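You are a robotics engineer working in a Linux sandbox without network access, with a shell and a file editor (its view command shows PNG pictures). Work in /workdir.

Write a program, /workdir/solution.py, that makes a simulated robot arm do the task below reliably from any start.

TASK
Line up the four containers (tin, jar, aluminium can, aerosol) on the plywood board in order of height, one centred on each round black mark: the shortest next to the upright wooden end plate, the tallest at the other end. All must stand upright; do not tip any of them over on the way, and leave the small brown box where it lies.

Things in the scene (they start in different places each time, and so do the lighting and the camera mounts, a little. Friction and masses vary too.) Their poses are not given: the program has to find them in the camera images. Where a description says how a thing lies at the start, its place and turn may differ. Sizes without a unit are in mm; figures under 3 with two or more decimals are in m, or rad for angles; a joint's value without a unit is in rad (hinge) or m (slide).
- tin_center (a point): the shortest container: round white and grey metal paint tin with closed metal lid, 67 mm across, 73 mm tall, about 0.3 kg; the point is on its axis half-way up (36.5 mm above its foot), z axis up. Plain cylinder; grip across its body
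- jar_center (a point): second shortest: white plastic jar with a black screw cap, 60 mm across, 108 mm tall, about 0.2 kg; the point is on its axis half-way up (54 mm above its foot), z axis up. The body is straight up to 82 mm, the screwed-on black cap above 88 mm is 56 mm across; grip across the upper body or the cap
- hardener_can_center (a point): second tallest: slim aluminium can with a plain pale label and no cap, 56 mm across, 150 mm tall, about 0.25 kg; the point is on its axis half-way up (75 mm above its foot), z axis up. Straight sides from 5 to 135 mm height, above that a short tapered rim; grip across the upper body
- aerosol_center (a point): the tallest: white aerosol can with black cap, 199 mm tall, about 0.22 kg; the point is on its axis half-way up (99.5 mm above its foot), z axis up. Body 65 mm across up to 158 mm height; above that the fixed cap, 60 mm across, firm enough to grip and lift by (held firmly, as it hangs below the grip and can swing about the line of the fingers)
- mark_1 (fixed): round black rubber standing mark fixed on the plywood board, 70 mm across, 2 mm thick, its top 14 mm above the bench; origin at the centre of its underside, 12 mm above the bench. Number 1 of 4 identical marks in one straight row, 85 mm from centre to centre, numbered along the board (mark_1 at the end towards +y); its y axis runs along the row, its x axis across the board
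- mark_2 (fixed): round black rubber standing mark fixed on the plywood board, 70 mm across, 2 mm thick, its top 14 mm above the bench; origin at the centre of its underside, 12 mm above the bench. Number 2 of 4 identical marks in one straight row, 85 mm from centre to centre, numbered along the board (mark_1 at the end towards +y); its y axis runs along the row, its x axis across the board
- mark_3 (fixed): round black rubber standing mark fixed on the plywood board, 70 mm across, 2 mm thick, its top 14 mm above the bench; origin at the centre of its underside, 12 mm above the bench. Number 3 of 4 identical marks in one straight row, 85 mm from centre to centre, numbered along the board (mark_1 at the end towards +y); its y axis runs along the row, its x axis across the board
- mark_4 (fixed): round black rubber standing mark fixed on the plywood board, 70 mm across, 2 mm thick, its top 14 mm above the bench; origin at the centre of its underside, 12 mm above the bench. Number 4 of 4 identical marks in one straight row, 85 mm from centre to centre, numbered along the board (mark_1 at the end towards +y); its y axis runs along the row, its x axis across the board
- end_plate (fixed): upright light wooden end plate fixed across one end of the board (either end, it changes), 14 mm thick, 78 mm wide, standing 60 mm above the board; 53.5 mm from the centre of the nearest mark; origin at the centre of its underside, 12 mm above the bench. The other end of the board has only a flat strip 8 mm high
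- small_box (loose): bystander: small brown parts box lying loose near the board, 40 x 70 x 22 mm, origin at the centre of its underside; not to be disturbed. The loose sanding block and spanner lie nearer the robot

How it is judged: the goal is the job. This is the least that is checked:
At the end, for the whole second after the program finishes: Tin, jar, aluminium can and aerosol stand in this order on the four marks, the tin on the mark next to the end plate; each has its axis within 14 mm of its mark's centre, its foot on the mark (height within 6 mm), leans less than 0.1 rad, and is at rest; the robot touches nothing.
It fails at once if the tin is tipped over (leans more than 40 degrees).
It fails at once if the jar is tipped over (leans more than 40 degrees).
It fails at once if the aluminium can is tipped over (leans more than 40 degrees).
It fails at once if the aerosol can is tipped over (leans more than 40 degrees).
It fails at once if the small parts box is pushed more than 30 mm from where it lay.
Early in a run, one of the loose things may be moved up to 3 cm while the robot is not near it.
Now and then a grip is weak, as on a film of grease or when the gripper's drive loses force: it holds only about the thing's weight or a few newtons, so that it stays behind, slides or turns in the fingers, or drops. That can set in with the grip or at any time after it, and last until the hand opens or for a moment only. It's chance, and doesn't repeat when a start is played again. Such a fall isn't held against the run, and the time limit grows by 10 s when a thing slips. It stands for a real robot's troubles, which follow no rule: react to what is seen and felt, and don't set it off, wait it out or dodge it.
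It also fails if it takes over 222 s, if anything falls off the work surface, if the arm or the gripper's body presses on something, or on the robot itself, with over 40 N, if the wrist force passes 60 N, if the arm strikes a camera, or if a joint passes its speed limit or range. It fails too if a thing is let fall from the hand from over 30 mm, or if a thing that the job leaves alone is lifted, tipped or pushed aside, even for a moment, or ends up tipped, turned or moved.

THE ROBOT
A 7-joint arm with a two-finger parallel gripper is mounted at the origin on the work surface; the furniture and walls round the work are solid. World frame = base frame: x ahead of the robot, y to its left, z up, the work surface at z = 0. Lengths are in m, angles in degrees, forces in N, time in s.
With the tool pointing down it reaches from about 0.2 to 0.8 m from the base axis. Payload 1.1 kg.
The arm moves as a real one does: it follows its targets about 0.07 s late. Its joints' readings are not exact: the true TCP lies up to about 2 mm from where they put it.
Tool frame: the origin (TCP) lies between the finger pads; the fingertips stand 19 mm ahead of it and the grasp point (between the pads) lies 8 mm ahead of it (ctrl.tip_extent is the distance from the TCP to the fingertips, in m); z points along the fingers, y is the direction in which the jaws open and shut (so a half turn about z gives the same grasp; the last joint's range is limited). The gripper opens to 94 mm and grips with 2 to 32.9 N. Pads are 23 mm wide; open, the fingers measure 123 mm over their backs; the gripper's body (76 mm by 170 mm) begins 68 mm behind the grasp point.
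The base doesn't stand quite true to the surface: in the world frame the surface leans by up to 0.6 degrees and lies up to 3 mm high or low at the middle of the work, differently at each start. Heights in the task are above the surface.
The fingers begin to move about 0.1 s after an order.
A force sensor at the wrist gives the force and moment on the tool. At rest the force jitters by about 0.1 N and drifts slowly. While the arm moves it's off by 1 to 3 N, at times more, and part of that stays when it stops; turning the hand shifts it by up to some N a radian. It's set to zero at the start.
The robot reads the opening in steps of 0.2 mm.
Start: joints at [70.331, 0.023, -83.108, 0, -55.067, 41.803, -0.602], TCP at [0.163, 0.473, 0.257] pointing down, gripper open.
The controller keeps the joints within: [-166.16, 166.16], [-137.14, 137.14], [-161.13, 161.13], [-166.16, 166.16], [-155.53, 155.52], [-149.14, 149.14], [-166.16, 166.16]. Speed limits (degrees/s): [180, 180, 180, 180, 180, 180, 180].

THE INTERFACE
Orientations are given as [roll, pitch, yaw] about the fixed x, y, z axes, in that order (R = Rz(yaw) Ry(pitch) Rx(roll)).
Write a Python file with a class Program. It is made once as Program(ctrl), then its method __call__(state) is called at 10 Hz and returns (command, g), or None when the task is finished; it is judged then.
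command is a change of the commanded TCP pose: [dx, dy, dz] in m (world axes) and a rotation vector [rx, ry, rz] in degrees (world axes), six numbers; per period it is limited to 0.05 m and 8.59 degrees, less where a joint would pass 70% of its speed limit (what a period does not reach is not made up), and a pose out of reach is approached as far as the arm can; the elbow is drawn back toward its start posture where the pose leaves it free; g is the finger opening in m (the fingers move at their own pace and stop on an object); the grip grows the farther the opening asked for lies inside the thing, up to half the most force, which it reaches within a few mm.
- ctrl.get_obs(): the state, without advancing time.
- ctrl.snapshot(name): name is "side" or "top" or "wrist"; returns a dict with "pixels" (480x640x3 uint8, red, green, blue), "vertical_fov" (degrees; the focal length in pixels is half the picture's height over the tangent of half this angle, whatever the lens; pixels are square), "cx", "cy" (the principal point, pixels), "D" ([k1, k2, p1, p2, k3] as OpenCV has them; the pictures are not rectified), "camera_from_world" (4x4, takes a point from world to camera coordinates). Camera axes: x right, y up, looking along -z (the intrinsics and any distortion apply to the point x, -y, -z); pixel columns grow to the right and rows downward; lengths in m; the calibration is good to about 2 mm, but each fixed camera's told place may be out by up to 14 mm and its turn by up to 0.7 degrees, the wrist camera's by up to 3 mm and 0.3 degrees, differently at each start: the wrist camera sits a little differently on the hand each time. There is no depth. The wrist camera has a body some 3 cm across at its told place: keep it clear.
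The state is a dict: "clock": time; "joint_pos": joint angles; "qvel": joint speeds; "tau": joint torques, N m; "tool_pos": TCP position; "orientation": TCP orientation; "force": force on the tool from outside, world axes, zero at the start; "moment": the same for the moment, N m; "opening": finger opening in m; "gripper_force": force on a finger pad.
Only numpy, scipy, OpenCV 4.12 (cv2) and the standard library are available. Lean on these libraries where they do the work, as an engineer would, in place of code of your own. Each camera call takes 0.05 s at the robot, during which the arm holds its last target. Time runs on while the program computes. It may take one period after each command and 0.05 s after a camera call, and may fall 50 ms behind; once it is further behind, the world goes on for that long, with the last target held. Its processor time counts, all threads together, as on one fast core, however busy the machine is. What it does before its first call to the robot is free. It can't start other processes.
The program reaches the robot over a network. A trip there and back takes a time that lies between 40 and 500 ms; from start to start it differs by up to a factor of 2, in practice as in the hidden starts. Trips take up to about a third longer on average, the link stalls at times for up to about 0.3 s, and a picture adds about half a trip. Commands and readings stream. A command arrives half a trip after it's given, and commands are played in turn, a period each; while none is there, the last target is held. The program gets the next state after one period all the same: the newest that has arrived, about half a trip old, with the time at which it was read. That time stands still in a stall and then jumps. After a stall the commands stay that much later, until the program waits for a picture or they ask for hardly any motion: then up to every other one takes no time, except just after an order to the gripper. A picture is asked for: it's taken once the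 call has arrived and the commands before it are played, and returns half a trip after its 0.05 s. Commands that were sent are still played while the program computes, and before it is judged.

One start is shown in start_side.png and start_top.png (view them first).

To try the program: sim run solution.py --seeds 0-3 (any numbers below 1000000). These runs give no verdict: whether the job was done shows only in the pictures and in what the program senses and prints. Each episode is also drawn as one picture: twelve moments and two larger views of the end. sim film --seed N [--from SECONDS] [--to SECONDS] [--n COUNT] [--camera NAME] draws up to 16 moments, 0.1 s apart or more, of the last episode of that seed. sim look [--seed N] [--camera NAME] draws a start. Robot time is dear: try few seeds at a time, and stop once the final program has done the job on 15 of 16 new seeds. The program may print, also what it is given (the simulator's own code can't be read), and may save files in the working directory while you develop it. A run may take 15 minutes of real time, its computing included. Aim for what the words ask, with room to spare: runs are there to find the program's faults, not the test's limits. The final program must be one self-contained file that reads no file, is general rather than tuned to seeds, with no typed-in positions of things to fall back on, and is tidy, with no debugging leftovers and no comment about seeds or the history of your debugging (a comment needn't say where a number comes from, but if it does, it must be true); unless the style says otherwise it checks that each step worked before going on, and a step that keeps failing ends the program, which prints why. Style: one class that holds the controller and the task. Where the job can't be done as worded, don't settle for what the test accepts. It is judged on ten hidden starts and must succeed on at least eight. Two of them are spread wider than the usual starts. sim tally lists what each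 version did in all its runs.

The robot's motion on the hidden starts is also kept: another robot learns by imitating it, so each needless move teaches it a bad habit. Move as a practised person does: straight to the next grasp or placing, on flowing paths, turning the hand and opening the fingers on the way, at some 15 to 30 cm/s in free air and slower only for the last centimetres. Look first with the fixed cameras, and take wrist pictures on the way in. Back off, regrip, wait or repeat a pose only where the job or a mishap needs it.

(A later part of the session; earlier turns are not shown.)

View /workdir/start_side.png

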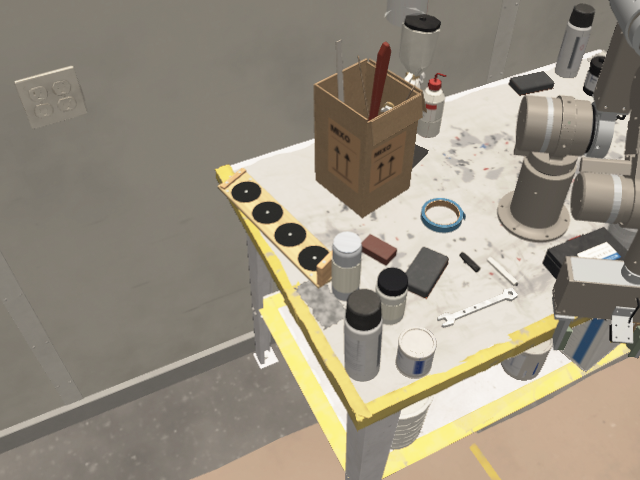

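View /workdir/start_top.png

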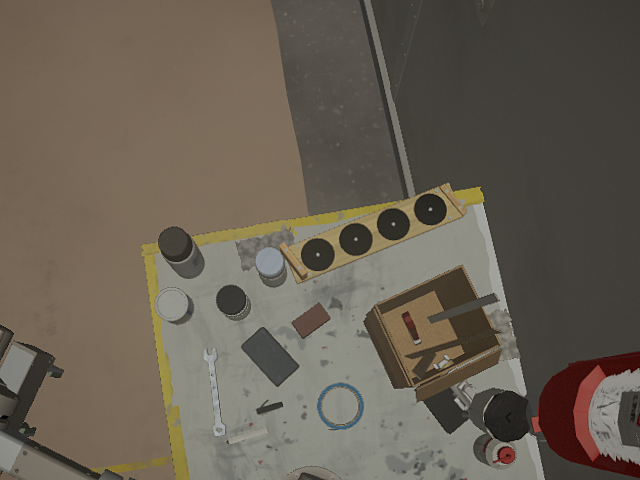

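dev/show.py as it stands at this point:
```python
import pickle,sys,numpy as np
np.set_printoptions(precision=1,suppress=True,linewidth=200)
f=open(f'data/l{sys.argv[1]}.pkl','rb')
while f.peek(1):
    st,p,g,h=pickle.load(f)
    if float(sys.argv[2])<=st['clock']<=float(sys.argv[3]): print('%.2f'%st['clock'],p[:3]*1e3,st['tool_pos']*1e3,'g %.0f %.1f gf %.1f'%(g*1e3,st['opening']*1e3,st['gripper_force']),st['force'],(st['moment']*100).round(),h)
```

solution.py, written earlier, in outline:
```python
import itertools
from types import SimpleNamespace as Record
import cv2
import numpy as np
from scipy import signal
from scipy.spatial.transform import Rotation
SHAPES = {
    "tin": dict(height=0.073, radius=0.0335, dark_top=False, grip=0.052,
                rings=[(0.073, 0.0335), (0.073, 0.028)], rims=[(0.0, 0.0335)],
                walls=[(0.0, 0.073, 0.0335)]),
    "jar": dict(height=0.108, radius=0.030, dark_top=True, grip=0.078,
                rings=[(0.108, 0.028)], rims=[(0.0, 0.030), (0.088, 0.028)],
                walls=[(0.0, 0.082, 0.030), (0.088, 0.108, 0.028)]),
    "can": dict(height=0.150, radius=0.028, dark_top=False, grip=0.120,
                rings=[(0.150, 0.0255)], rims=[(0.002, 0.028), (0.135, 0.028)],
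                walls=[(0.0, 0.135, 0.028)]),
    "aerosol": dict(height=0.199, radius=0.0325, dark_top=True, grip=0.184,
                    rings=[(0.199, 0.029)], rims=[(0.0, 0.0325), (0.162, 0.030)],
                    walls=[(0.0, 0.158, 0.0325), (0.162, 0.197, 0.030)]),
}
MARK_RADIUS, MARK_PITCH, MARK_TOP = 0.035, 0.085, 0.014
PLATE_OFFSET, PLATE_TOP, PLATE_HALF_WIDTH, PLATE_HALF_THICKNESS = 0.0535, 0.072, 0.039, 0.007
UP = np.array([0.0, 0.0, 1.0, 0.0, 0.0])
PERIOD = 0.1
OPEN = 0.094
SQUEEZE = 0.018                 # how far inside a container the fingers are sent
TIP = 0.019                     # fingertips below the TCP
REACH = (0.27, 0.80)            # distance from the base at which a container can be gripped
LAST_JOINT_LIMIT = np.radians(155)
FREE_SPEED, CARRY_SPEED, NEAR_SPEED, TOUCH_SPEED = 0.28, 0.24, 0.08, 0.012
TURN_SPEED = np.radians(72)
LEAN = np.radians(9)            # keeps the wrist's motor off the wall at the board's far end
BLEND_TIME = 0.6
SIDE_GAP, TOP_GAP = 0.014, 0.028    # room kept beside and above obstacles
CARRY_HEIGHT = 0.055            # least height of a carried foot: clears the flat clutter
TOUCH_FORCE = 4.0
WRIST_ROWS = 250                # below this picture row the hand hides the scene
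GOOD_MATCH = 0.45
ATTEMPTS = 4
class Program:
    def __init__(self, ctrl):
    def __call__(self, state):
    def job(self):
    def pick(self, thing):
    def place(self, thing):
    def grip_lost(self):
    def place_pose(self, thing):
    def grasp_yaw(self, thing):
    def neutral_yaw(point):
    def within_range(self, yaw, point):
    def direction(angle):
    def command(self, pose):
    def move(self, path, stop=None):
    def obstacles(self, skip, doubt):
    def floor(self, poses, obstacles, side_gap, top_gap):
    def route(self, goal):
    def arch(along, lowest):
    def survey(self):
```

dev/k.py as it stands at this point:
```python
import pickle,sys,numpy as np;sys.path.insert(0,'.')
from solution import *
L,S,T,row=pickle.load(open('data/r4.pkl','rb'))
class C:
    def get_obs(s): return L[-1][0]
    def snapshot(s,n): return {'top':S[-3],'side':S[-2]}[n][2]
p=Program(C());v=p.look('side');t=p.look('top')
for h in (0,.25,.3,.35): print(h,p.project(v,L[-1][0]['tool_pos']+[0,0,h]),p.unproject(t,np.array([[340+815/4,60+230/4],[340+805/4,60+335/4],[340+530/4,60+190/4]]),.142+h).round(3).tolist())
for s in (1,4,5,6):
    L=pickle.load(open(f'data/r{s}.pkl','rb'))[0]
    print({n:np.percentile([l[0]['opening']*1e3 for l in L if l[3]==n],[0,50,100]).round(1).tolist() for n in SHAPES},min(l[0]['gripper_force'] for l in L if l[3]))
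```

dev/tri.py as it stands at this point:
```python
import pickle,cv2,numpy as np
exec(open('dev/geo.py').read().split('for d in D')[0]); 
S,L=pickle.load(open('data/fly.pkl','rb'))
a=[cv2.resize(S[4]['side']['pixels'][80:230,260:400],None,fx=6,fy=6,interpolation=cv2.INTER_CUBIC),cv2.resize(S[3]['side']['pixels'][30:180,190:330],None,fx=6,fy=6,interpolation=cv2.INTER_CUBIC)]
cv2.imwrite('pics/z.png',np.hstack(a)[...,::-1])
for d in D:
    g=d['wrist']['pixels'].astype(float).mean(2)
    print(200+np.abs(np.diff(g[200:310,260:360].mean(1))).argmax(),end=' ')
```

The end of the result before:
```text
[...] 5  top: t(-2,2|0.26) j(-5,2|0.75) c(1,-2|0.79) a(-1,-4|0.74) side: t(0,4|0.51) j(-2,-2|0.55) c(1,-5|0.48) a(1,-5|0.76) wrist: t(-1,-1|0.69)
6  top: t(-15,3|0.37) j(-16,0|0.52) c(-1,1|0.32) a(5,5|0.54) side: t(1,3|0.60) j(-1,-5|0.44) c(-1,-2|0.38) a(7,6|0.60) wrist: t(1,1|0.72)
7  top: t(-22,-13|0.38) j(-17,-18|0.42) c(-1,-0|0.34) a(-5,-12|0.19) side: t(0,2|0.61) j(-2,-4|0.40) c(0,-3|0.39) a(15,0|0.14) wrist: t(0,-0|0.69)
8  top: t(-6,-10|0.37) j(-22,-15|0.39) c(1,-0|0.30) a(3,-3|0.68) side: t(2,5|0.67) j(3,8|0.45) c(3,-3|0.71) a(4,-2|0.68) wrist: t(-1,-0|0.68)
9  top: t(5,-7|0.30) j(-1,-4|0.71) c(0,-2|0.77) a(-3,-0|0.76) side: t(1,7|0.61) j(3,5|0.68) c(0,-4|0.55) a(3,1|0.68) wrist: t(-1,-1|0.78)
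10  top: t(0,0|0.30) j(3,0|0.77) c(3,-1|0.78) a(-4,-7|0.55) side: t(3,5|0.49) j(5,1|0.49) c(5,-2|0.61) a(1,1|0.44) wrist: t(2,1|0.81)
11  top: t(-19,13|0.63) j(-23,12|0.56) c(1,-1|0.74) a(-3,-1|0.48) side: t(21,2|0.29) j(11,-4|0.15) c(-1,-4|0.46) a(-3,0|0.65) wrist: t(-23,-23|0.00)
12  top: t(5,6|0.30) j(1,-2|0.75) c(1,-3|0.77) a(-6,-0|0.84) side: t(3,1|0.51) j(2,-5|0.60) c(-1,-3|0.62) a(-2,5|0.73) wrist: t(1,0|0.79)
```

```bash
cd /workdir; python3 dev/show.py 11 23.3 26; echo; python3 dev/show.py 9 35 40.2 | awk 'NR%2';  echo; python3 dev/show.py 7 4.4 7; cat > dev/end.py <<'E'
import pickle,sys,cv2,numpy as np
ims=[]
for s in sys.argv[1:]:
    try: S=pickle.load(open(f'data/r{s}.pkl','rb'))[1]
    except Exception: continue
    a=np.hstack([cv2.resize(S[-3][2]['pixels'][130:330,270:470],None,fx=2.4,fy=2.4,interpolation=2),cv2.resize(S[-2][2]['pixels'][100:300,190:390],None,fx=2.4,fy=2.4,interpolation=2)])
    cv2.putText(a,s,(5,30),0,1,(255,0,0),2);ims.append(a)
if len(ims)%2: ims.append(ims[0]*0)
cv2.imwrite('pics/z.png',np.vstack([np.hstack(ims[i:i+2]) for i in range(0,len(ims),2)])[...,::-1])
E
python3 dev/end.py 7 8 10 11 6 0; sim film --seed 11 --from 24 --to 27 --n 12
```

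View /workdir/pics/z.png

```text
23.38 [408.  120.6  78.6] [407.8 120.7 106.2] g 94 94.0 gf 0.0 [ 0.4  0.2 -0.6] [ 0. -0.  0.] None
23.49 [408.  120.6  78. ] [407.7 120.6  93. ] g 94 94.0 gf 0.0 [ 0.   0.9 -0.5] [ 1. -0. -1.] None
23.58 [408.  120.6  78. ] [407.7 120.6  85.3] g 94 94.0 gf 0.0 [ 0.   1.  -0.7] [ 2. -0. -1.] None
23.68 [408.  120.6  78. ] [407.8 120.7  80.7] g 42 94.0 gf 0.0 [-0.6  0.5  0.2] [2. 0. 0.] None
23.78 [408.  120.6  78. ] [408.2 120.7  79.2] g 42 94.0 gf 0.0 [-0.3  0.7  0.1] [ 1.  0. -0.] None
23.88 [408.  120.6  78. ] [408.4 120.8  79. ] g 42 94.0 gf 0.0 [-0.4  0.6  0.3] [ 1.  1. -1.] None
23.98 [408.  120.6  78. ] [408.5 120.8  79. ] g 42 94.0 gf 0.0 [-0.2  0.6  0. ] [ 1.  0. -0.] None
24.08 [408.  120.6  78. ] [408.5 120.8  79.1] g 42 84.3 gf 0.0 [-0.3  0.5  0.1] [ 3.  0. -1.] None
24.18 [408.  120.6  78. ] [408.6 120.9  79.1] g 42 65.3 gf 0.0 [-0.3  0.5 -0. ] [ 1. -1.  1.] None
24.28 [408.  120.6  78.2] [408.7 121.   79.1] g 42 59.4 gf 16.4 [-0.5  0.   3. ] [-15.  15.   0.] jar
24.38 [408.  120.6  80.5] [408.7 121.   79.1] g 42 59.4 gf 16.4 [-0.4 -0.1  3. ] [-18.  16.   1.] jar
24.48 [408.  120.6  88.7] [408.4 121.1  78.8] g 42 59.2 gf 6.8 [-0.   0.7  0.9] [ 4. -8. -1.] jar
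24.58 [408.  120.6 104.5] [408.3 121.1  78.7] g 42 59.2 gf 6.5 [0.2 0.7 0.5] [  6. -10.  -1.] jar
24.68 [408.  120.6 126.2] [408.3 121.1  78.7] g 42 59.2 gf 6.5 [0.4 0.6 0.5] [  6. -13.   0.] jar
24.77 [408.1 120.4 149.9] [406.9 120.7  78.7] g 42 59.2 gf 6.5 [0.4 0.5 0.5] [  8. -16.  -0.] jar
24.88 [409.2 119.1 173.5] [403.3 119.7  85.1] g 42 59.2 gf 6.5 [-1.6 -0.2 -2. ] [ 3. -2. -1.] jar
24.98 [412.4 115.6 196.4] [404.7 120.1 104.3] g 42 55.8 gf 6.3 [-1.6 -0.3 -2. ] [-1.  3. -0.] jar
25.08 [414.1 113.6 209. ] [407.  120.8 129.6] g 42 49.9 gf 0.0 [-0.8  0.3 -1.2] [ 1. -0. -0.] jar
25.18 [414.7 112.9 213.5] [408.4 120.8 154.8] g 42 43.0 gf 0.0 [-0.  -0.5  0.4] [3. 1. 1.] jar
25.28 [414.7 112.9 213.5] [409.9 119.2 178.5] g 42 42.2 gf 0.0 [-1.8 -0.9  0.7] [ 3.  1. -0.] jar

35.02 [411.5 123.1  52.2] [412.2 124.1  53.1] g 49 66.5 gf 16.5 [-1.4 -0.6  1. ] [-4. 27. -4.] tin
35.23 [411.5 123.1  62.7] [412.  124.1  52.9] g 49 66.5 gf 7.7 [-0.3 -0.2 -0.1] [ 9. -1.  1.] tin
35.42 [413.  120.7  99.6] [411.7 123.9  52.7] g 49 66.5 gf 7.3 [-0.3  0.1 -0.9] [14. -4.  1.] tin
35.62 [419.7 109.8 145. ] [406.1 120.5  62.5] g 49 65.9 gf 16.4 [-3.4 -0.8 -4.6] [13. 18. -5.] tin
35.82 [429.1  94.6 189.5] [413.8 119.2 109.4] g 49 65.9 gf 16.4 [-1.9  1.1 -2.1] [21.  7. -3.] tin
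36.02 [438.6  79.3 233.9] [422.  107.3 155.9] g 49 65.9 gf 16.4 [-2.1  0.2 -2.6] [18.  9. -3.] tin
36.22 [448.8  62.8 276.5] [431.3  91.8 200.2] g 49 65.9 gf 16.4 [-1.4 -0.1 -2.6] [17.  8. -2.] tin
36.42 [465.7  35.5 300.2] [440.7  76.4 245.4] g 49 65.9 gf 16.4 [ 0.  -0.9 -3. ] [16.  8. -2.] tin
36.45 [490.1  -3.6 303. ] [442.3  73.8 253.3] g 49 65.9 gf 16.4 [-1.9 -1.8 -3.2] [17.  9. -3.] tin
36.81 [515.8 -44.  302.6] [457.5  47.8 297.8] g 49 65.9 gf 16.4 [-2.2  1.7 -4.2] [36. 22. -2.] tin
37.01 [540.5 -82.8 294.8] [478.1  12.6 304.9] g 49 65.9 gf 16.4 [-1.  -1.5 -1.5] [15.  7. -2.] tin
37.23 [ 563.6 -119.   274.9] [505.6 -31.2 304.3] g 49 65.9 gf 16.4 [-1.6 -0.3 -3.3] [16.  8. -2.] tin
37.42 [ 586.4 -154.7  252.1] [531.2 -70.7 299.8] g 49 65.9 gf 16.4 [-1.3 -0.2 -2.5] [14.  6. -2.] tin
37.62 [ 608.8 -189.8  229. ] [ 552.6 -105.8  283.7] g 49 65.9 gf 16.4 [-0.5 -1.3 -3.8] [16. 10. -1.] tin
37.83 [ 624.5 -214.5  197.6] [ 576.2 -142.7  260. ] g 49 65.9 gf 16.4 [-0.1 -1.4 -3.4] [15.  8. -2.] tin
38.02 [ 629.5 -222.2  153. ] [ 598.  -176.5  238.1] g 49 65.9 gf 16.4 [-1.5 -0.4 -2.9] [14.  6. -2.] tin
38.23 [ 631.3 -225.1  111. ] [ 618.1 -207.6  209.3] g 49 65.9 gf 16.4 [ 0.2  0.7 -2. ] [11.  3. -1.] tin
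38.42 [ 631.8 -225.9   86.9] [ 630.9 -221.   174.6] g 49 65.9 gf 16.4 [-0.7  0.1 -2. ] [10. -1. -1.] tin
38.62 [ 631.8 -225.9   75. ] [ 630.8 -223.5  124.5] g 49 65.9 gf 16.4 [-0.7 -0.6 -2.9] [16. 11. -3.] tin
38.81 [ 631.8 -225.9   70.3] [ 631.5 -224.6   93.7] g 49 65.9 gf 16.4 [-0.9  0.2 -2.7] [15. 10. -2.] tin
39.02 [ 631.8 -225.9   70. ] [ 632.4 -224.6   78.7] g 49 65.9 gf 16.4 [-0.7 -0.3 -1.6] [16.  9. -2.] tin
39.22 [ 631.8 -225.9   67.6] [ 632.3 -224.4   72. ] g 49 65.9 gf 16.4 [-1.3 -0.2 -3. ] [16.  9. -2.] tin
39.42 [ 631.8 -225.9   65.2] [ 632.4 -225.3   70.8] g 49 65.9 gf 16.4 [-0.8 -0.3 -2.7] [14.  8. -2.] tin
39.62 [ 631.8 -225.9   62.8] [ 632.1 -225.4   68. ] g 49 65.9 gf 16.4 [-0.9 -0.8 -2.6] [16.  9. -1.] tin
39.82 [ 631.8 -225.9   62.8] [ 632.2 -225.5   67.6] g 94 65.9 gf 16.4 [-4.5  1.8  8.7] [ 15.  86. -13.] None
40.02 [ 631.8 -225.9   62.8] [ 632.3 -225.6   67.6] g 94 65.9 gf 16.4 [-6.4  4.  14.2] [ 38. 124. -18.] None

4.47 [406.1 142.9 187.2] [408.  141.4 235. ] g 94 94.0 gf 0.0 [ 0.5  0.9 -1. ] [10.  5. -0.] None
4.58 [406.1 142.9 184.7] [407.9 142.4 221.2] g 94 94.0 gf 0.0 [-0.8  1.1  0.5] [10.  6.  0.] None
4.67 [406.1 142.9 184. ] [409.  143.1 209.2] g 94 94.0 gf 0.3 [-0.2  0.2  0.6] [ 15. -12.   3.] None
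4.78 [406.1 142.9 184. ] [407.1 142.5 196.7] g 94 94.0 gf 0.3 [-0.3  1.1  0. ] [12. -6.  1.] None
4.88 [406.1 142.9 184. ] [406.5 142.7 189.2] g 47 94.0 gf 0.3 [-0.3  0.4  0. ] [12. -9.  2.] None
4.97 [406.1 142.9 184. ] [406.4 143.  186.1] g 47 94.0 gf 0.3 [0.4 0.5 0.9] [11. -9.  1.] None
5.08 [406.1 142.9 184. ] [406.5 143.3 185.3] g 47 94.0 gf 0.3 [0.2 0.6 1.2] [ 13. -11.   1.] None
5.17 [406.1 142.9 184. ] [406.5 143.5 185.3] g 47 94.0 gf 0.3 [0.3 0.3 1.1] [ 11. -10.   3.] None
5.28 [406.1 142.9 184. ] [406.4 143.5 185.2] g 47 89.5 gf 0.3 [0.2 0.3 0.8] [12. -7.  0.] None
5.37 [406.1 142.9 184. ] [406.3 143.4 185. ] g 47 73.5 gf 0.2 [-0.   0.2  0.7] [10. -3.  2.] None
5.47 [406.1 142.9 184.2] [406.1 143.2 184.8] g 47 61.0 gf 15.0 [-1.   0.1  1.6] [-13.  30.  -2.] aerosol
5.57 [406.1 142.9 186.5] [406.2 142.9 184.8] g 47 61.0 gf 15.1 [-1.1  0.   1.2] [-10.  26.  -1.] aerosol
5.67 [406.1 142.8 194.7] [406.2 143.  184.8] g 47 61.0 gf 15.1 [-1.  -0.   1.2] [-10.  27.  -2.] aerosol
5.76 [406.6 142.  210. ] [406.2 142.9 184.8] g 47 61.0 gf 15.1 [-1.   0.   1.2] [-9. 27. -1.] aerosol
5.88 [409.1 138.1 229.6] [406.2 142.9 184.8] g 47 61.0 gf 15.1 [-1.   0.1  1.2] [-10.  26.  -2.] aerosol
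5.97 [414.6 129.5 248.9] [406.  142.9 184.8] g 47 61.0 gf 15.5 [-0.2  0.3  0.4] [11. -5.  2.] aerosol
6.08 [422.8 116.6 265.8] [404.2 142.  187.3] g 47 61.0 gf 15.2 [-0.6  0.1 -4.2] [16. 13.  0.] aerosol
6.17 [432.7 101.2 280. ] [404.1 141.8 198.7] g 47 61.0 gf 15.2 [-0.1  0.5 -3.3] [13. 13. -1.] aerosol
6.28 [443.6  84.1 289.8] [406.9 142.2 220.7] g 47 61.0 gf 15.2 [-1.5  2.1 -0.9] [25. 13. -0.] aerosol
6.38 [455.5  65.4 294.7] [411.9 136.5 241.2] g 47 61.0 gf 15.2 [-0.8  1.2 -2.6] [23. 15. -1.] aerosol
6.46 [468.1  45.5 295.9] [418.2 127.5 257.4] g 47 61.0 gf 15.2 [ 0.1  0.5 -2.9] [17. 12. -1.] aerosol
6.57 [480.6  25.2 295.5] [428.6 111.9 276.6] g 47 61.0 gf 15.2 [-0.8  1.  -1.5] [16. 11.  1.] aerosol
6.66 [492.9   4.6 294.1] [437.9  96.4 287.5] g 47 61.0 gf 15.2 [ 0.4  0.1 -0.4] [17. 10.  2.] aerosol
6.77 [504.7 -16.  291.6] [449.2  75.9 294.5] g 47 61.0 gf 15.2 [-0.4 -0.7 -1.9] [14. 16. -1.] aerosol
6.87 [516.4 -36.8 288.4] [462.   55.9 296.8] g 47 61.0 gf 15.2 [-0.6  0.  -1.9] [16. 10.  1.] aerosol
6.97 [528.  -57.5 285. ] [474.6  35.1 296.7] g 47 61.0 gf 15.2 [-1.5  0.  -0.8] [13. 10.  0.] aerosol
picture: /workdir/pics/part_0_11.png
```

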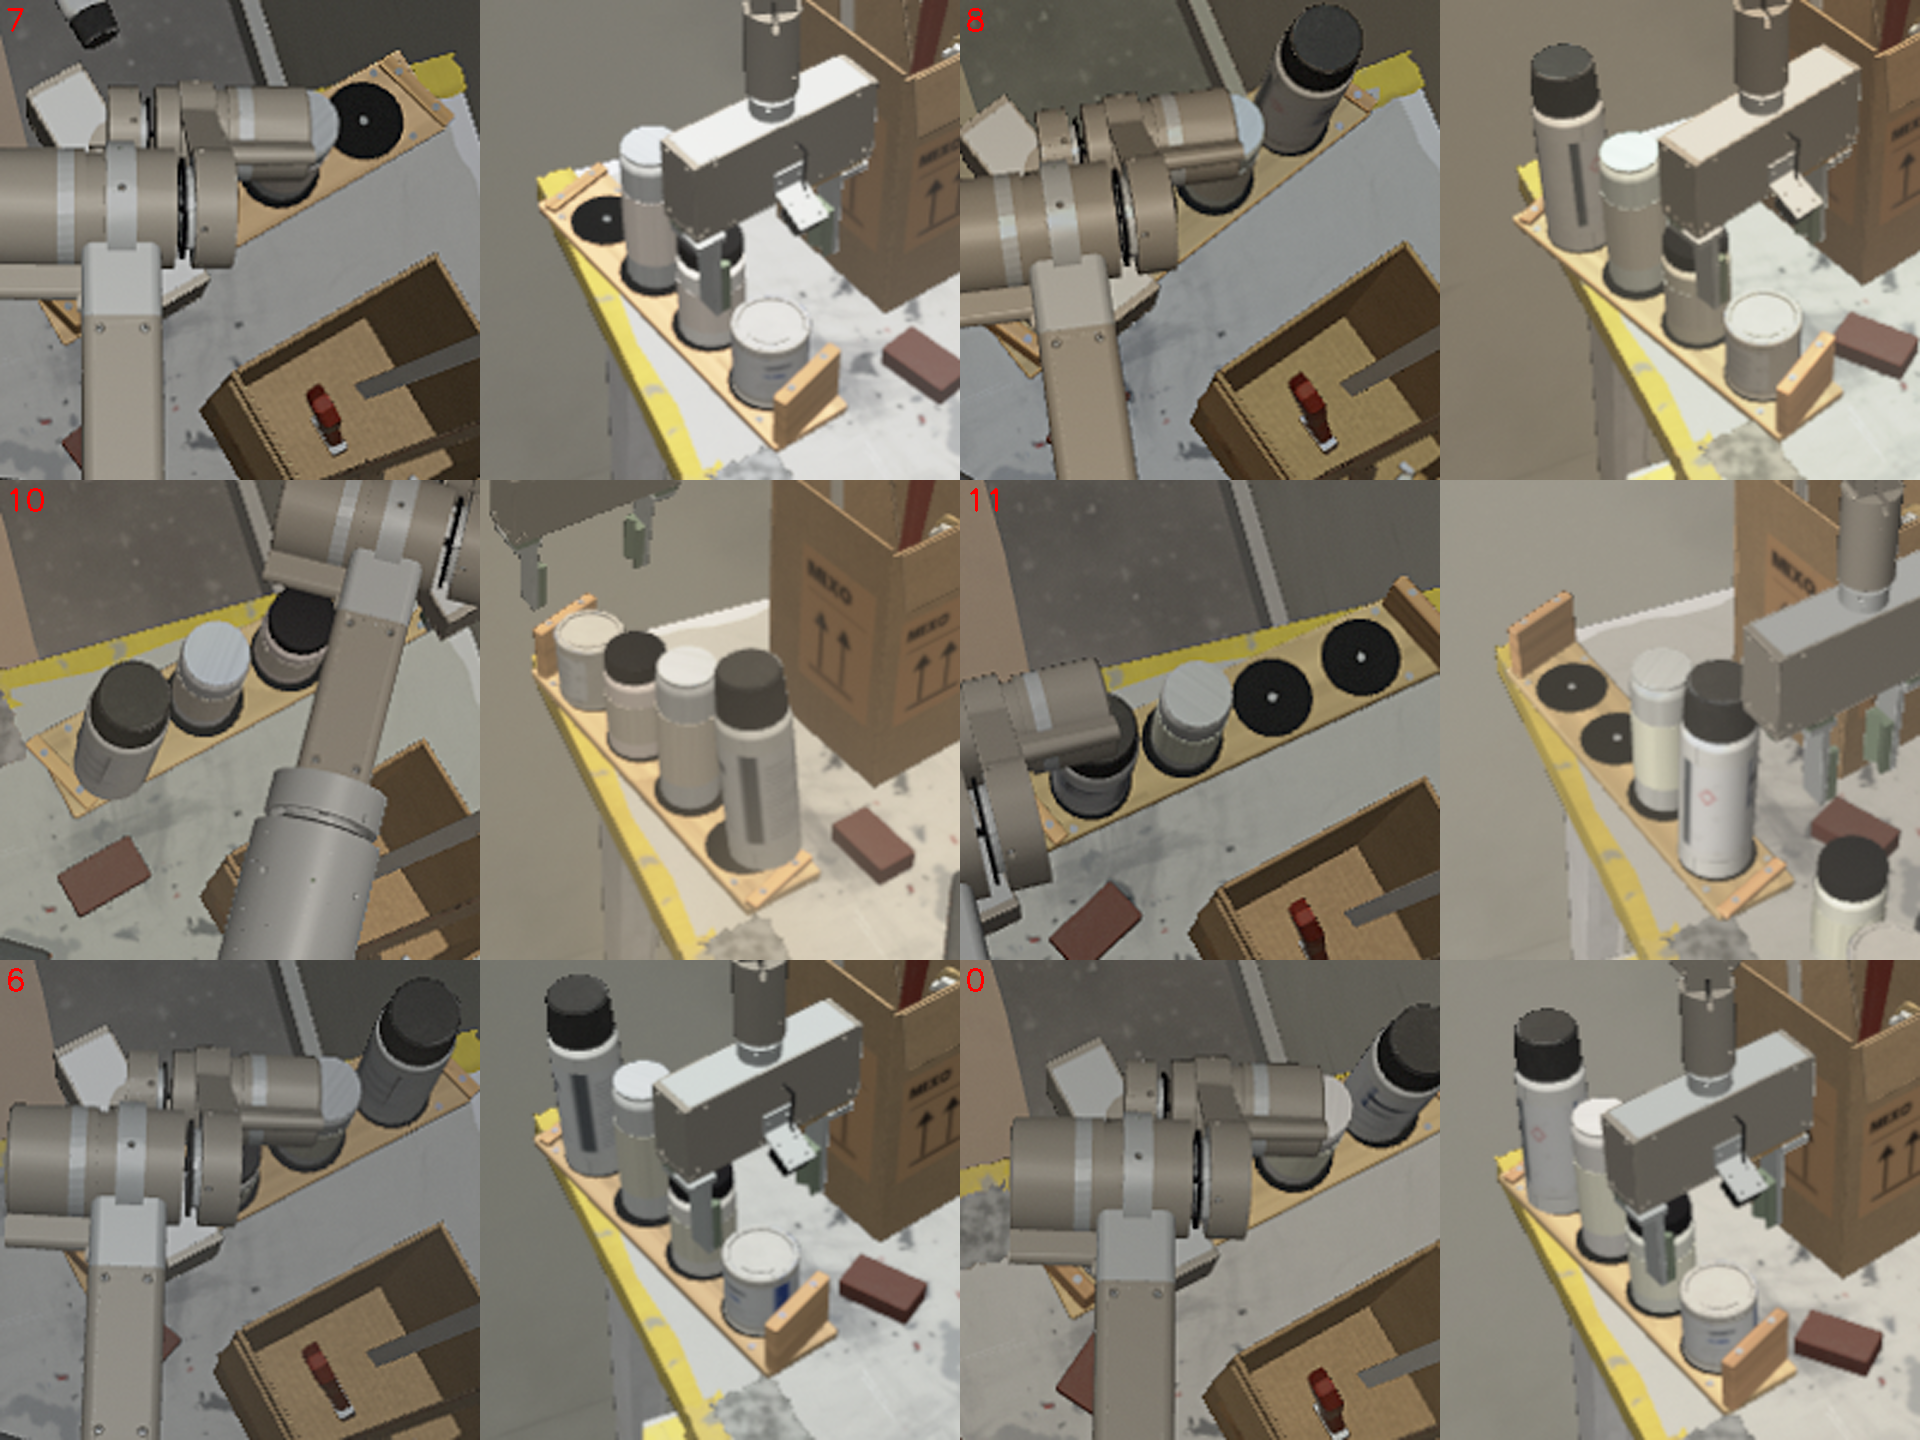

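```bash
cd /workdir; python3 dev/show.py 7 7 12.5; echo;python3 dev/show.py 10 4.6 11.2; sim film --seed 7 --from 5 --to 13 --n 16; sim film --seed 10 --from 5 --to 12 --n 16
cat > dev/wr.py <<'E'
import pickle,sys,cv2,numpy as np
ims=[]
for s in sys.argv[1:]:
    S=pickle.load(open(f'data/r{s}.pkl','rb'))[1]
    W=[x for x in S if x[0]=='wrist']
    a=np.hstack([w[2]['pixels'][:300,170:490] for w in W[:2]]).copy()
    cv2.putText(a,s,(5,30),0,1,(255,0,0),2);ims.append(a)
cv2.imwrite('pics/z.png',np.vstack([np.hstack(ims[i:i+3]) for i in range(0,len(ims),3)])[...,::-1])
E
python3 dev/wr.py 0 1 3 4 5 6 7 8 9 10 11 12
```

View /workdir/pics/z.png

```text
7.07 [539.6 -78.2 281.6] [487.   14.9 295.4] g 47 61.0 gf 15.2 [-1.5  0.3 -2. ] [15. 10.  0.] aerosol
7.16 [551.3 -98.9 278.1] [498.1  -3.8 293.5] g 47 61.0 gf 15.2 [-1.   0.4 -2.5] [15.  9.  0.] aerosol
7.28 [ 562.9 -119.6  274.7] [511.9 -27.7 290. ] g 47 61.0 gf 15.2 [ 0.9  0.8 -0.8] [14. 10. -1.] aerosol
7.38 [ 574.6 -140.3  271.3] [523.6 -48.2 286.5] g 47 61.0 gf 15.2 [-0.8  0.8 -2. ] [14. 10. -1.] aerosol
7.47 [ 586.2 -161.   267.8] [534.3 -67.  283.3] g 47 61.0 gf 15.2 [ 0.  -0.6 -2.8] [15. 10.  1.] aerosol
7.58 [ 597.7 -181.4  264.4] [547.1 -89.2 279.6] g 47 61.0 gf 15.2 [ 0.   0.6 -2.4] [13.  9.  1.] aerosol
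7.67 [ 607.9 -199.6  261.4] [ 558.9 -109.7  276.1] g 47 61.0 gf 15.2 [ 0.4  1.7 -3.7] [14. 10.  1.] aerosol
7.76 [ 615.1 -212.3  259.3] [ 568.7 -126.8  273.2] g 47 61.0 gf 15.2 [ 0.   0.6 -3.3] [13. 10. -1.] aerosol
7.88 [ 618.5 -218.5  258.3] [ 582.5 -150.7  269.2] g 47 61.0 gf 15.2 [ 0.1  0.9 -1.1] [13.  8. -0.] aerosol
7.97 [ 619.4 -220.1  258. ] [ 594.2 -171.1  265.8] g 47 61.0 gf 15.2 [-0.7 -0.1 -0.3] [12.  8.  1.] aerosol
8.07 [ 619.5 -220.2  258. ] [ 604.  -188.4  262.7] g 47 61.0 gf 15.2 [-1.1  0.6 -1.8] [11.  8. -1.] aerosol
8.18 [ 619.5 -220.2  257.9] [ 612.8 -204.4  259.6] g 47 61.0 gf 15.2 [-1.1 -0.2 -3.6] [ 4.  8. -0.] aerosol
8.71 [ 619.4 -220.3  256.7] [ 619.4 -219.5  259.3] g 47 61.0 gf 15.2 [-0.2 -0.  -2.6] [13. 10. -0.] aerosol
8.81 [ 619.3 -220.4  252.7] [ 619.5 -219.7  259.4] g 47 61.0 gf 15.2 [-0.2  0.1 -2.4] [11. 11. -0.] aerosol
8.91 [ 619.1 -220.7  244.8] [ 619.5 -219.8  259.5] g 47 61.0 gf 15.2 [-0.2  0.1 -2.4] [14. 11. -0.] aerosol
9.01 [ 618.8 -221.1  234.6] [ 619.6 -219.9  259.2] g 47 61.0 gf 15.2 [-0.1  0.5 -2.6] [16. 11. -0.] aerosol
9.11 [ 618.6 -221.5  224.7] [ 619.8 -220.   258.7] g 47 61.0 gf 15.2 [-0.3  0.5 -3. ] [15. 12. -0.] aerosol
9.19 [ 618.5 -221.6  216.7] [ 621.1 -220.6  258.5] g 47 61.0 gf 15.2 [ 0.2  0.7 -1.7] [14. 10.  1.] aerosol
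9.31 [ 618.5 -221.7  210.4] [ 621.3 -221.   250.1] g 47 61.0 gf 15.3 [-0.1  0.1 -2.7] [10.  9.  0.] aerosol
9.41 [ 618.5 -221.7  205.8] [ 619.8 -221.1  237.9] g 47 61.0 gf 15.2 [-0.9  0.7 -2.5] [15. 11.  1.] aerosol
9.50 [ 618.5 -221.7  203.1] [ 618.8 -221.2  227.2] g 47 61.0 gf 15.2 [-0.7 -0.2 -2.6] [16. 13.  1.] aerosol
9.60 [ 618.5 -221.7  202.1] [ 618.6 -221.3  218.8] g 47 61.0 gf 15.2 [-0.7  1.6 -2.1] [14.  8.  2.] aerosol
9.71 [ 618.5 -221.7  202. ] [ 618.6 -221.4  211.8] g 47 61.0 gf 15.2 [-0.5  0.5 -2.7] [13. 10. -0.] aerosol
9.81 [ 618.5 -221.7  200.8] [ 618.5 -221.3  207.1] g 47 61.0 gf 15.2 [-0.4 -0.2 -3. ] [14. 10.  0.] aerosol
9.90 [ 618.5 -221.7  199.6] [ 618.5 -221.3  204.3] g 47 61.0 gf 15.2 [ 0.1 -0.1 -2.6] [14. 10.  0.] aerosol
10.01 [ 618.5 -221.7  198.4] [ 618.6 -221.3  203. ] g 47 61.0 gf 15.2 [-0.   0.6 -2.3] [15. 10.  1.] aerosol
10.11 [ 618.5 -221.7  197.2] [ 618.7 -221.3  202.9] g 47 61.0 gf 15.2 [-0.2  0.5 -2.2] [13. 12.  1.] aerosol
10.20 [ 618.5 -221.7  196. ] [ 618.9 -221.4  202.4] g 47 61.0 gf 15.2 [-0.4  0.2 -2.7] [13. 10. -1.] aerosol
10.31 [ 618.5 -221.7  194.8] [ 618.7 -221.3  201.2] g 47 61.0 gf 15.2 [-0.5  0.7 -2.4] [13. 13.  0.] aerosol
10.41 [ 618.5 -221.7  193.6] [ 618.7 -221.3  199.4] g 47 61.0 gf 15.2 [-0.6  0.1 -2.2] [14. 11. -0.] aerosol
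10.51 [ 618.5 -221.7  192.4] [ 618.6 -221.2  197.9] g 47 61.0 gf 15.2 [-0.5  0.3 -2.4] [15. 11.  0.] aerosol
10.60 [ 618.5 -221.7  191.2] [ 618.6 -221.2  196.8] g 47 61.0 gf 15.2 [-0.3  0.3 -2.4] [13. 11.  1.] aerosol
10.70 [ 618.5 -221.7  190. ] [ 618.9 -221.3  196.3] g 47 61.0 gf 15.1 [-1.1  0.1  0.9] [-10.  28.  -3.] aerosol
10.79 [ 618.5 -221.7  190. ] [ 619.3 -221.5  196.1] g 94 61.0 gf 15.0 [-1.6 -0.7  4.2] [-34.  44.  -3.] None
10.90 [ 618.5 -221.7  190. ] [ 619.9 -221.7  195.8] g 94 61.0 gf 15.0 [-1.9 -0.7  7.7] [-54.  54.  -5.] None
11.01 [ 618.5 -221.7  190. ] [ 620.6 -221.9  195.6] g 94 60.8 gf 15.3 [-1.1 -0.3  9.1] [-52.  41.  -3.] None
11.10 [ 618.5 -221.7  190. ] [ 621.3 -222.   195.3] g 94 60.6 gf 15.4 [-1.3 -0.3 10.1] [-53.  32.  -2.] None
11.21 [ 618.5 -221.7  190. ] [ 621.1 -221.9  194.1] g 94 65.1 gf 0.0 [-0.8 -0.   0.5] [ 7.  5. -0.] None
11.30 [ 618.5 -221.7  190.2] [ 620.  -221.5  191.5] g 94 81.2 gf 0.2 [-0.2  0.4 -0.4] [14. -1.  2.] None
11.37 [ 618.5 -221.7  192.9] [ 619.7 -221.4  190.7] g 94 90.7 gf 0.2 [ 0.2  0.3 -0.7] [11. -0.  2.] None
11.37 [ 618.5 -221.7  202.4] [ 619.7 -221.4  190.7] g 94 90.7 gf 0.2 [ 0.2  0.3 -0.7] [11. -0.  2.] None
11.37 [ 617.8 -220.5  219.5] [ 619.7 -221.4  190.7] g 94 90.7 gf 0.2 [ 0.2  0.3 -0.7] [11. -0.  2.] None
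11.71 [ 614.5 -214.7  238.1] [ 619.3 -221.3  190.5] g 94 94.0 gf 0.2 [0.3 0.1 0.3] [11. -6.  1.] None
11.81 [ 607.  -201.3  250.6] [ 619.1 -221.3  190.4] g 94 94.0 gf 0.3 [ 0.6 -0.1  0.1] [12. -8.  2.] None
11.91 [ 595.6 -181.   255.2] [ 617.4 -220.8  190.1] g 94 94.0 gf 0.3 [0.2 0.7 0.4] [11. -9.  1.] None
11.93 [ 582.2 -157.2  255.7] [ 616.7 -220.6  190.1] g 94 94.0 gf 0.2 [ 0.8  0.  -0.4] [11. -5.  1.] None
12.09 [ 568.5 -132.8  255.4] [ 614.9 -220.3  206.9] g 94 94.0 gf 0.1 [ 0.   0.8 -0.7] [11. -3.  2.] None
12.20 [ 554.8 -108.4  255.1] [ 612.8 -219.5  230.9] g 94 94.0 gf 0.0 [ 0.6 -0.6  0.8] [-1.  1.  2.] None
12.31 [541.1 -84.  254.8] [ 607.3 -207.7  251.7] g 94 94.0 gf 0.0 [-0.3 -0.3  0.6] [ 1.  2. -1.] None
12.40 [527.3 -59.6 254.5] [ 598.5 -189.7  261.3] g 94 94.0 gf 0.0 [-0.8  0.2  0.6] [ 4.  5. -1.] None

4.64 [359.8 252.  184. ] [359.7 251.9 194.8] g 94 94.0 gf 0.0 [-0.1 -0.4 -0.5] [1. 2. 1.] None
4.74 [359.8 252.  184. ] [359.8 251.9 188.4] g 94 94.0 gf 0.0 [ 0.6  0.1 -0.7] [3. 2. 1.] None
4.84 [359.8 252.  184. ] [359.9 252.  185.7] g 47 94.0 gf 0.0 [ 0.6 -0.   0.3] [ 1. -1.  1.] None
4.94 [359.8 252.  184. ] [360.2 252.2 185.1] g 47 94.0 gf 0.0 [ 0.4  0.2 -0.1] [ 1.  2. -0.] None
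5.03 [359.8 252.  184. ] [360.2 252.2 185.1] g 47 94.0 gf 0.0 [ 0.1 -0.1 -0.1] [1. 1. 0.] None
5.14 [359.8 252.  184. ] [360.3 252.3 185.1] g 47 88.3 gf 0.0 [ 0.  -0.  -0.2] [ 1.  0. -1.] None
5.24 [359.8 252.  184. ] [360.3 252.3 185.1] g 47 70.3 gf 0.1 [0.3 0.2 0.3] [3. 1. 1.] None
5.34 [359.8 252.  184.2] [360.5 252.4 185.1] g 47 58.2 gf 15.8 [ 0.6  0.3 -1.4] [ 6. -8.  2.] aerosol
5.44 [359.8 252.  186.5] [360.5 252.4 185. ] g 47 58.2 gf 15.8 [0.7 0.1 1.3] [ 12. -16.  -1.] aerosol
5.54 [359.8 252.  194.7] [360.5 252.4 185. ] g 47 58.2 gf 15.8 [0.7 0.3 1.6] [ 12. -17.   2.] aerosol
5.64 [359.9 251.8 210.5] [360.5 252.4 185. ] g 47 58.2 gf 15.8 [0.7 0.4 1.7] [ 10. -17.   0.] aerosol
5.74 [360.4 250.9 232.1] [360.2 252.2 185. ] g 47 58.2 gf 15.7 [1.6 1.  0.9] [ 24. -41.  -0.] aerosol
5.84 [361.6 248.7 255.6] [357.6 250.4 188.4] g 47 58.2 gf 15.8 [ 0.4 -0.6 -4.8] [-5.  1.  2.] aerosol
5.94 [364.  244.5 278.7] [357.8 250.6 203.3] g 47 58.2 gf 15.8 [ 0.7  0.7 -2.7] [ 0. -3.  2.] aerosol
6.04 [368.  237.5 300.7] [359.1 251.4 226. ] g 47 58.2 gf 15.8 [ 0.4  2.7 -1.5] [ 7. -0.  2.] aerosol
6.14 [373.6 227.8 321.4] [360.5 250.1 250. ] g 47 58.2 gf 15.8 [-0.4 -0.6 -4. ] [2. 0. 2.] aerosol
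6.24 [380.3 216.1 340.8] [363.  246.5 273.4] g 47 58.2 gf 15.8 [ 0.3 -0.4 -3. ] [4. 1. 1.] aerosol
6.34 [387.9 202.6 357.3] [367.  239.9 295.9] g 47 58.2 gf 15.8 [ 1.   1.  -3.9] [4. 1. 1.] aerosol
6.44 [397.  186.7 368.1] [372.3 230.6 318.1] g 47 58.2 gf 15.8 [-0.8 -0.5 -1.7] [ 1. -1.  2.] aerosol
6.54 [407.6 168.  372.9] [378.8 219.  339.6] g 47 58.2 gf 15.8 [ 0.5  1.  -2.2] [1. 1. 0.] aerosol
6.64 [419.2 147.6 374. ] [386.5 205.8 356.9] g 47 58.2 gf 15.9 [ 1.5  1.4 -2.7] [2. 4. 0.] aerosol
6.74 [431.1 126.8 374. ] [395.7 190.3 368.4] g 47 58.2 gf 15.9 [-0.2  0.6 -2. ] [1. 2. 1.] aerosol
6.84 [443.  105.9 374. ] [405.9 171.9 373.7] g 47 58.2 gf 15.8 [-0.1  0.6 -1. ] [1. 1. 1.] aerosol
6.94 [454.8  85.1 373.9] [416.1 151.3 374.5] g 47 58.2 gf 15.8 [ 0.4 -0.3 -1.2] [-0. -2.  0.] aerosol
7.04 [466.1  65.4 372. ] [427.3 130.3 374.2] g 47 58.2 gf 15.8 [ 1.8  1.3 -2.5] [ 0. -0.  0.] aerosol
7.14 [475.6  48.6 364.9] [439.3 109.6 374.1] g 47 58.2 gf 15.8 [ 1.7 -1.4 -4.1] [-1. -1.  1.] aerosol
7.24 [482.9  35.8 350.8] [451.2  89.  373.9] g 47 58.2 gf 15.8 [ 0.4 -1.2 -2.9] [-3. -2.  0.] aerosol
7.34 [488.4  26.2 331.2] [462.8  69.4 372.1] g 47 58.2 gf 15.8 [ 0.5 -0.4 -1.6] [-3. -6.  1.] aerosol
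7.44 [493.1  18.  309.3] [471.9  52.2 366. ] g 47 58.2 gf 15.9 [-0.2  0.3 -4. ] [-8.  7.  1.] aerosol
7.54 [497.5  10.2 288.4] [482.4  39.  356.7] g 47 58.2 gf 15.8 [ 0.2 -0.8 -0.5] [-5. -7. -1.] aerosol
7.64 [501.    4.1 271.8] [488.3  28.6 337.2] g 47 58.2 gf 15.8 [ 1.1 -1.  -1.9] [-4. -1. -0.] aerosol
7.74 [503.    0.5 262. ] [492.7  20.1 314.9] g 47 58.2 gf 15.8 [ 0.6 -1.9 -1.1] [-1. -1. -1.] aerosol
7.84 [503.8  -0.8 258.5] [496.9  12.4 293.8] g 47 58.2 gf 15.8 [ 1.4 -0.7 -2.2] [-3. -5.  1.] aerosol
7.94 [503.9  -1.  258. ] [500.5   5.9 276.1] g 47 58.2 gf 15.8 [ 0.3 -1.4 -2. ] [-5. -6.  1.] aerosol
8.04 [503.9  -1.  257.9] [502.6   1.6 264.5] g 47 58.2 gf 15.8 [ 0.5 -0.9 -3.8] [-2. -5.  0.] aerosol
8.40 [504.   -1.1 256.8] [504.3  -0.6 259.6] g 47 58.2 gf 15.8 [ 0.6  0.2 -2.3] [-2. -3.  2.] aerosol
8.51 [504.6  -1.5 252.7] [504.3  -0.6 259.5] g 47 58.2 gf 15.8 [ 0.7  0.3 -2.4] [-1. -3.  2.] aerosol
8.61 [505.6  -2.2 245. ] [504.3  -0.6 259.2] g 47 58.2 gf 15.8 [ 0.2  0.2 -1.6] [-2. -3.  2.] aerosol
8.71 [506.9  -3.1 234.8] [504.2  -0.6 257.9] g 47 58.2 gf 15.9 [-0.   0.4 -1.9] [-1.  0.  2.] aerosol
8.81 [508.   -3.8 225. ] [505.   -0.7 254. ] g 47 58.2 gf 15.8 [-0.2 -0.3 -3. ] [ 1. -1. -1.] aerosol
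8.91 [508.6  -4.2 216.9] [506.   -1.8 246.3] g 47 58.2 gf 15.8 [-1.1  0.5 -2.7] [-2. -1.  0.] aerosol
9.01 [508.7  -4.3 210.6] [507.1  -2.8 235.9] g 47 58.2 gf 15.8 [ 0.1  0.8 -2. ] [-1. -1.  1.] aerosol
9.11 [508.7  -4.3 205.9] [507.8  -3.5 225.6] g 47 58.2 gf 15.8 [ 0.9 -0.  -2.7] [-0. -1.  1.] aerosol
9.21 [508.7  -4.3 203.2] [508.4  -3.9 217.3] g 47 58.2 gf 15.8 [ 0.2  0.2 -3.3] [-0. -1.  1.] aerosol
9.31 [508.7  -4.3 202.2] [508.7  -4.  211.2] g 47 58.2 gf 15.8 [ 0.3 -0.2 -3.9] [-0. -0.  0.] aerosol
9.41 [508.7  -4.3 202. ] [508.8  -4.  206.7] g 47 58.2 gf 15.8 [ 0.1 -0.3 -2.8] [ 0. -1.  1.] aerosol
9.51 [508.7  -4.3 200.8] [508.8  -4.  204. ] g 47 58.2 gf 15.8 [ 0.5 -0.2 -3.1] [1. 1. 1.] aerosol
9.61 [508.7  -4.3 199.6] [508.9  -4.  203. ] g 47 58.2 gf 15.8 [ 0.4  0.3 -3.2] [-0.  0.  0.] aerosol
9.71 [508.7  -4.3 198.4] [509.   -4.  202.9] g 47 58.2 gf 15.8 [ 0.2  0.2 -2.8] [-1. -0.  0.] aerosol
9.81 [508.7  -4.3 197.2] [509.2  -4.  202.2] g 47 58.2 gf 15.8 [ 0.   0.1 -2.7] [-1. -1.  0.] aerosol
9.91 [508.7  -4.3 196. ] [509.1  -4.  200.9] g 47 58.2 gf 15.9 [ 0.3 -0.1 -1.6] [-2. -2.  1.] aerosol
10.01 [508.7  -4.3 196. ] [509.5  -4.1 200.4] g 94 58.2 gf 16.4 [-0.3 -1.3  3.9] [-35.  27.   7.] None
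10.11 [508.7  -4.3 196. ] [509.9  -4.2 200.1] g 94 58.2 gf 16.9 [-0.6 -2.9  8.7] [-64.  50.  10.] None
10.21 [508.7  -4.3 196. ] [510.3  -4.7 199.9] g 94 58.2 gf 17.1 [-0.4 -3.1 10.7] [-74.  59.  13.] None
10.31 [508.7  -4.3 196. ] [510.4  -4.6 198.8] g 94 64.0 gf 0.0 [ 0.5 -0.4  0.4] [-2. -2.  0.] None
10.41 [508.7  -4.3 196.2] [509.3  -4.5 196.8] g 94 82.0 gf 0.0 [ 0.7  0.4 -0.3] [2. 0. 2.] None
10.51 [508.7  -4.3 198.9] [509.2  -4.5 196.5] g 94 92.5 gf 0.0 [ 0.2  0.4 -0.1] [2. 1. 1.] None
10.60 [508.7  -4.3 208.4] [509.1  -4.5 196.5] g 94 93.9 gf 0.0 [ 0.2  0.5 -0.1] [1. 1. 2.] None
10.71 [507.6  -2.8 225. ] [509.1  -4.6 196.5] g 94 94.0 gf 0.0 [ 0.3  0.3 -0.1] [1. 1. 1.] None
10.81 [503.1   3.5 242.5] [508.3  -4.5 196.5] g 94 94.0 gf 0.0 [ 0.6 -0.1  0.3] [ 1. -1.  1.] None
10.91 [493.4  17.  253.5] [506.4  -4.5 201.8] g 94 94.0 gf 0.0 [ 0.1  0.9 -1.2] [3. 0. 1.] None
11.01 [479.3  36.6 256.7] [506.1  -4.5 218. ] g 94 94.0 gf 0.0 [ 1.   1.3 -1.9] [ 1. -2. -0.] None
11.11 [463.2  58.9 255.8] [503.6  -0.6 238.7] g 94 94.0 gf 0.0 [ 0.3 -1.   2. ] [-6. -4.  0.] None
picture: /workdir/pics/part_1_7.png
picture: /workdir/pics/part_2_10.png
```

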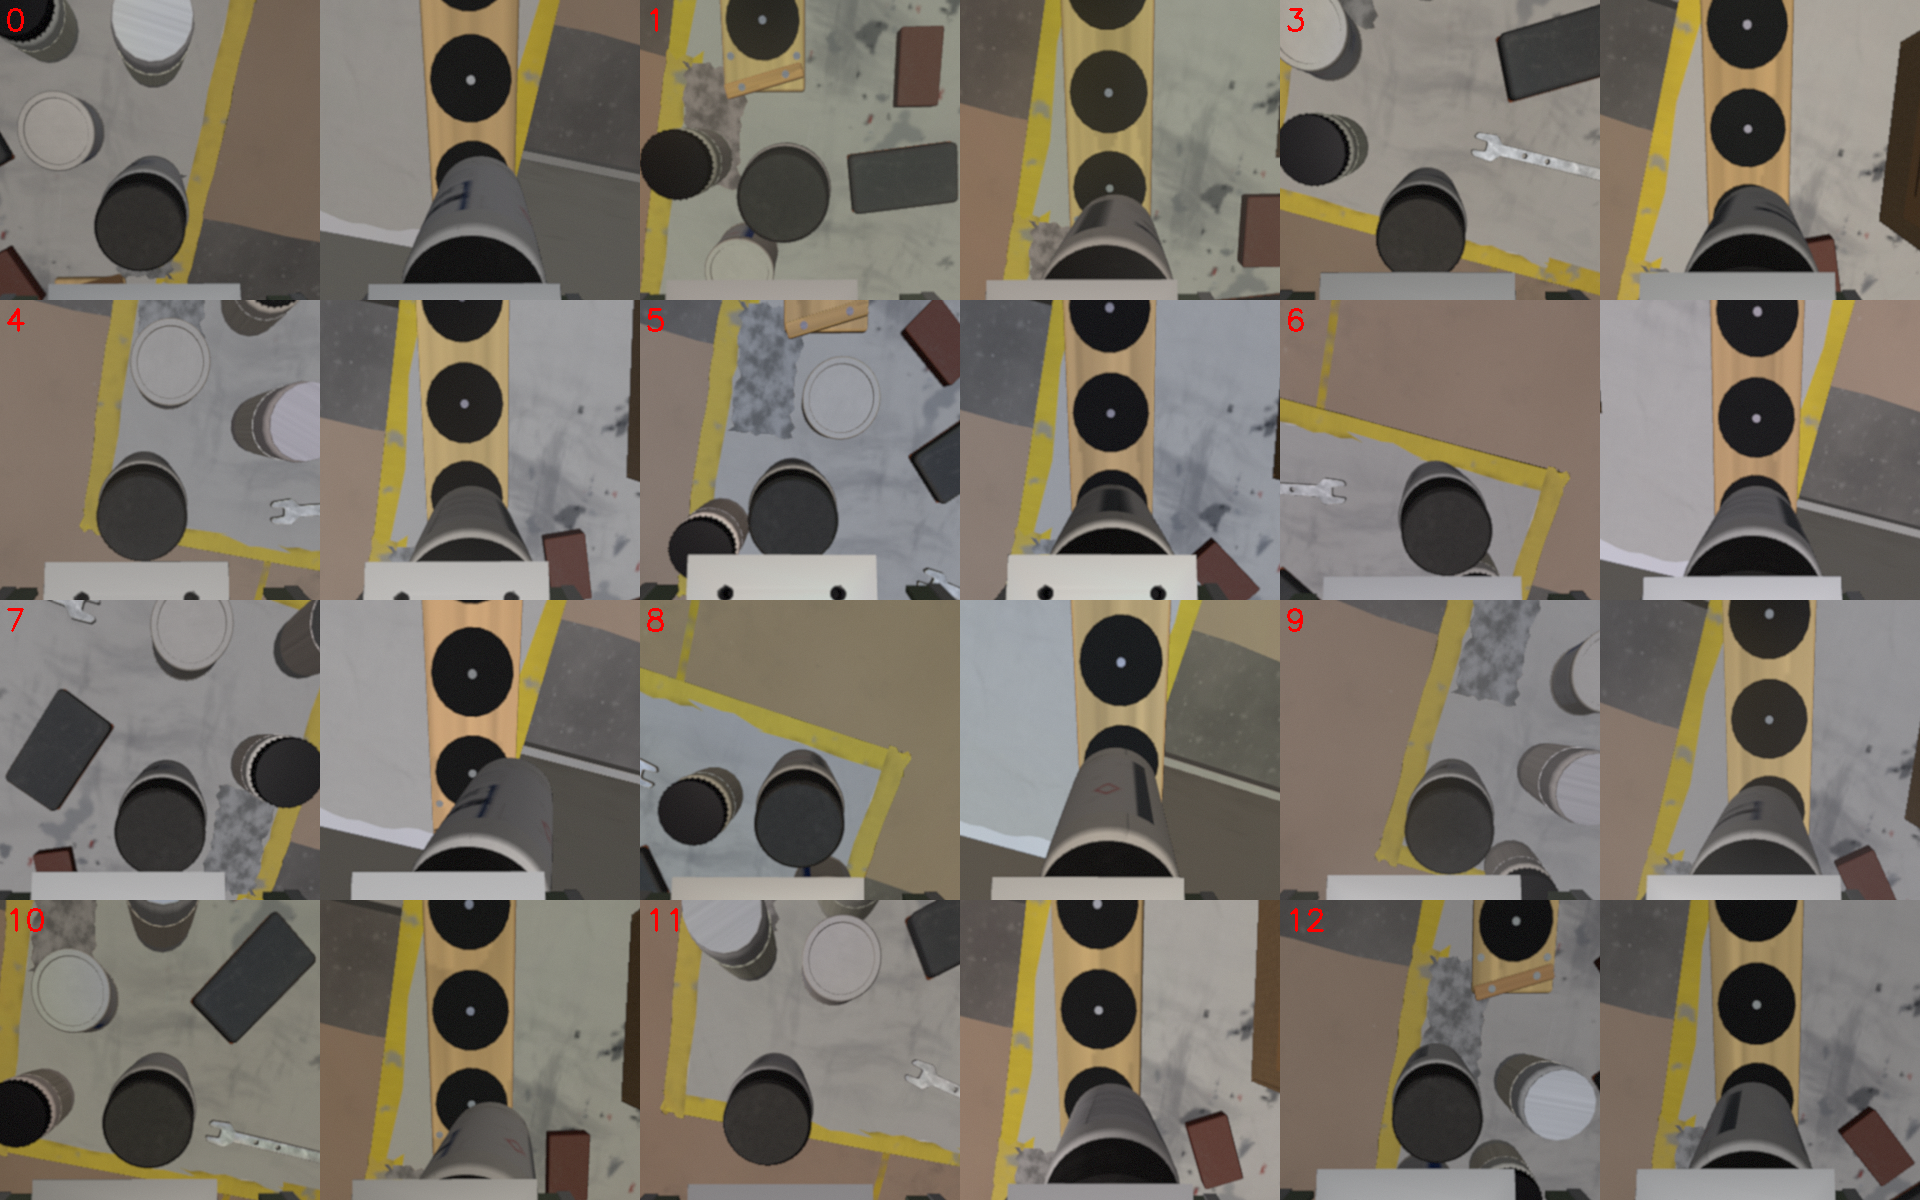

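```bash
cd /workdir; cat > dev/dims.py <<'E'
import pickle,sys,numpy as np,copy;sys.path.insert(0,'.')
from solution import *
V={n:[] for n in SHAPES}
for s in (0,1,3,4,5,6,7,8,9,10,12):
    L,S,T,row=pickle.load(open(f'data/r{s}.pkl','rb'))
    class C:
        def get_obs(s): return L[-1][0]
        def snapshot(s,n): return s.x
    c=C();p=Program(c)
    W=[w for w in S[:-1] if w[0]=='wrist' and w[4] is None]
    for w,t in zip(W,p.things[::-1]):
        c.x=w[2];v=p.look('wrist');f,sc=p.fit(v,t,np.r_[w[3][:2],0],.051,.003);V[t.name].append((v,f))
for t in p.things:
    def score(): return np.mean([p.fit(v,t,f,.002,.001)[1] for v,f in V[t.name]])
    print(t.name,score())
    for it in range(2):
      for key in('rings','rims','walls'):
        Ls=getattr(t,key)
        for i in range(len(Ls)):
            o=Ls[i];res=[]
            for d in np.arange(-.004,.0031,.0005):
                Ls[i]=(*o[:-1],round(o[-1]+d,4));res.append((score(),Ls[i]))
            Ls[i]=max(res)[1]
    print('  ',score(),t.rings,t.rims,t.walls)
E
python3 dev/dims.py | sed 's/np.float64//g'
```

```text
tin 0.7105530086479453
   0.7189275248124732 [(0.073, (0.033)), (0.073, (0.0275))] [(0.0, (0.033))] [(0.0, 0.073, (0.0335))]
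jar 0.7271034939579583
   0.7493260925826785 [(0.108, (0.028))] [(0.0, (0.0285)), (0.088, (0.026))] [(0.0, 0.082, (0.0295)), (0.088, 0.108, (0.028))]
can 0.7552667200367688
   0.7710743967836222 [(0.15, (0.026))] [(0.002, (0.028)), (0.135, (0.0265))] [(0.0, 0.135, (0.0285))]
aerosol 0.6715558292559857
   0.7614904648521116 [(0.199, (0.027))] [(0.0, (0.029)), (0.162, (0.03))] [(0.0, 0.158, (0.0305)), (0.162, 0.197, (0.03))]
```

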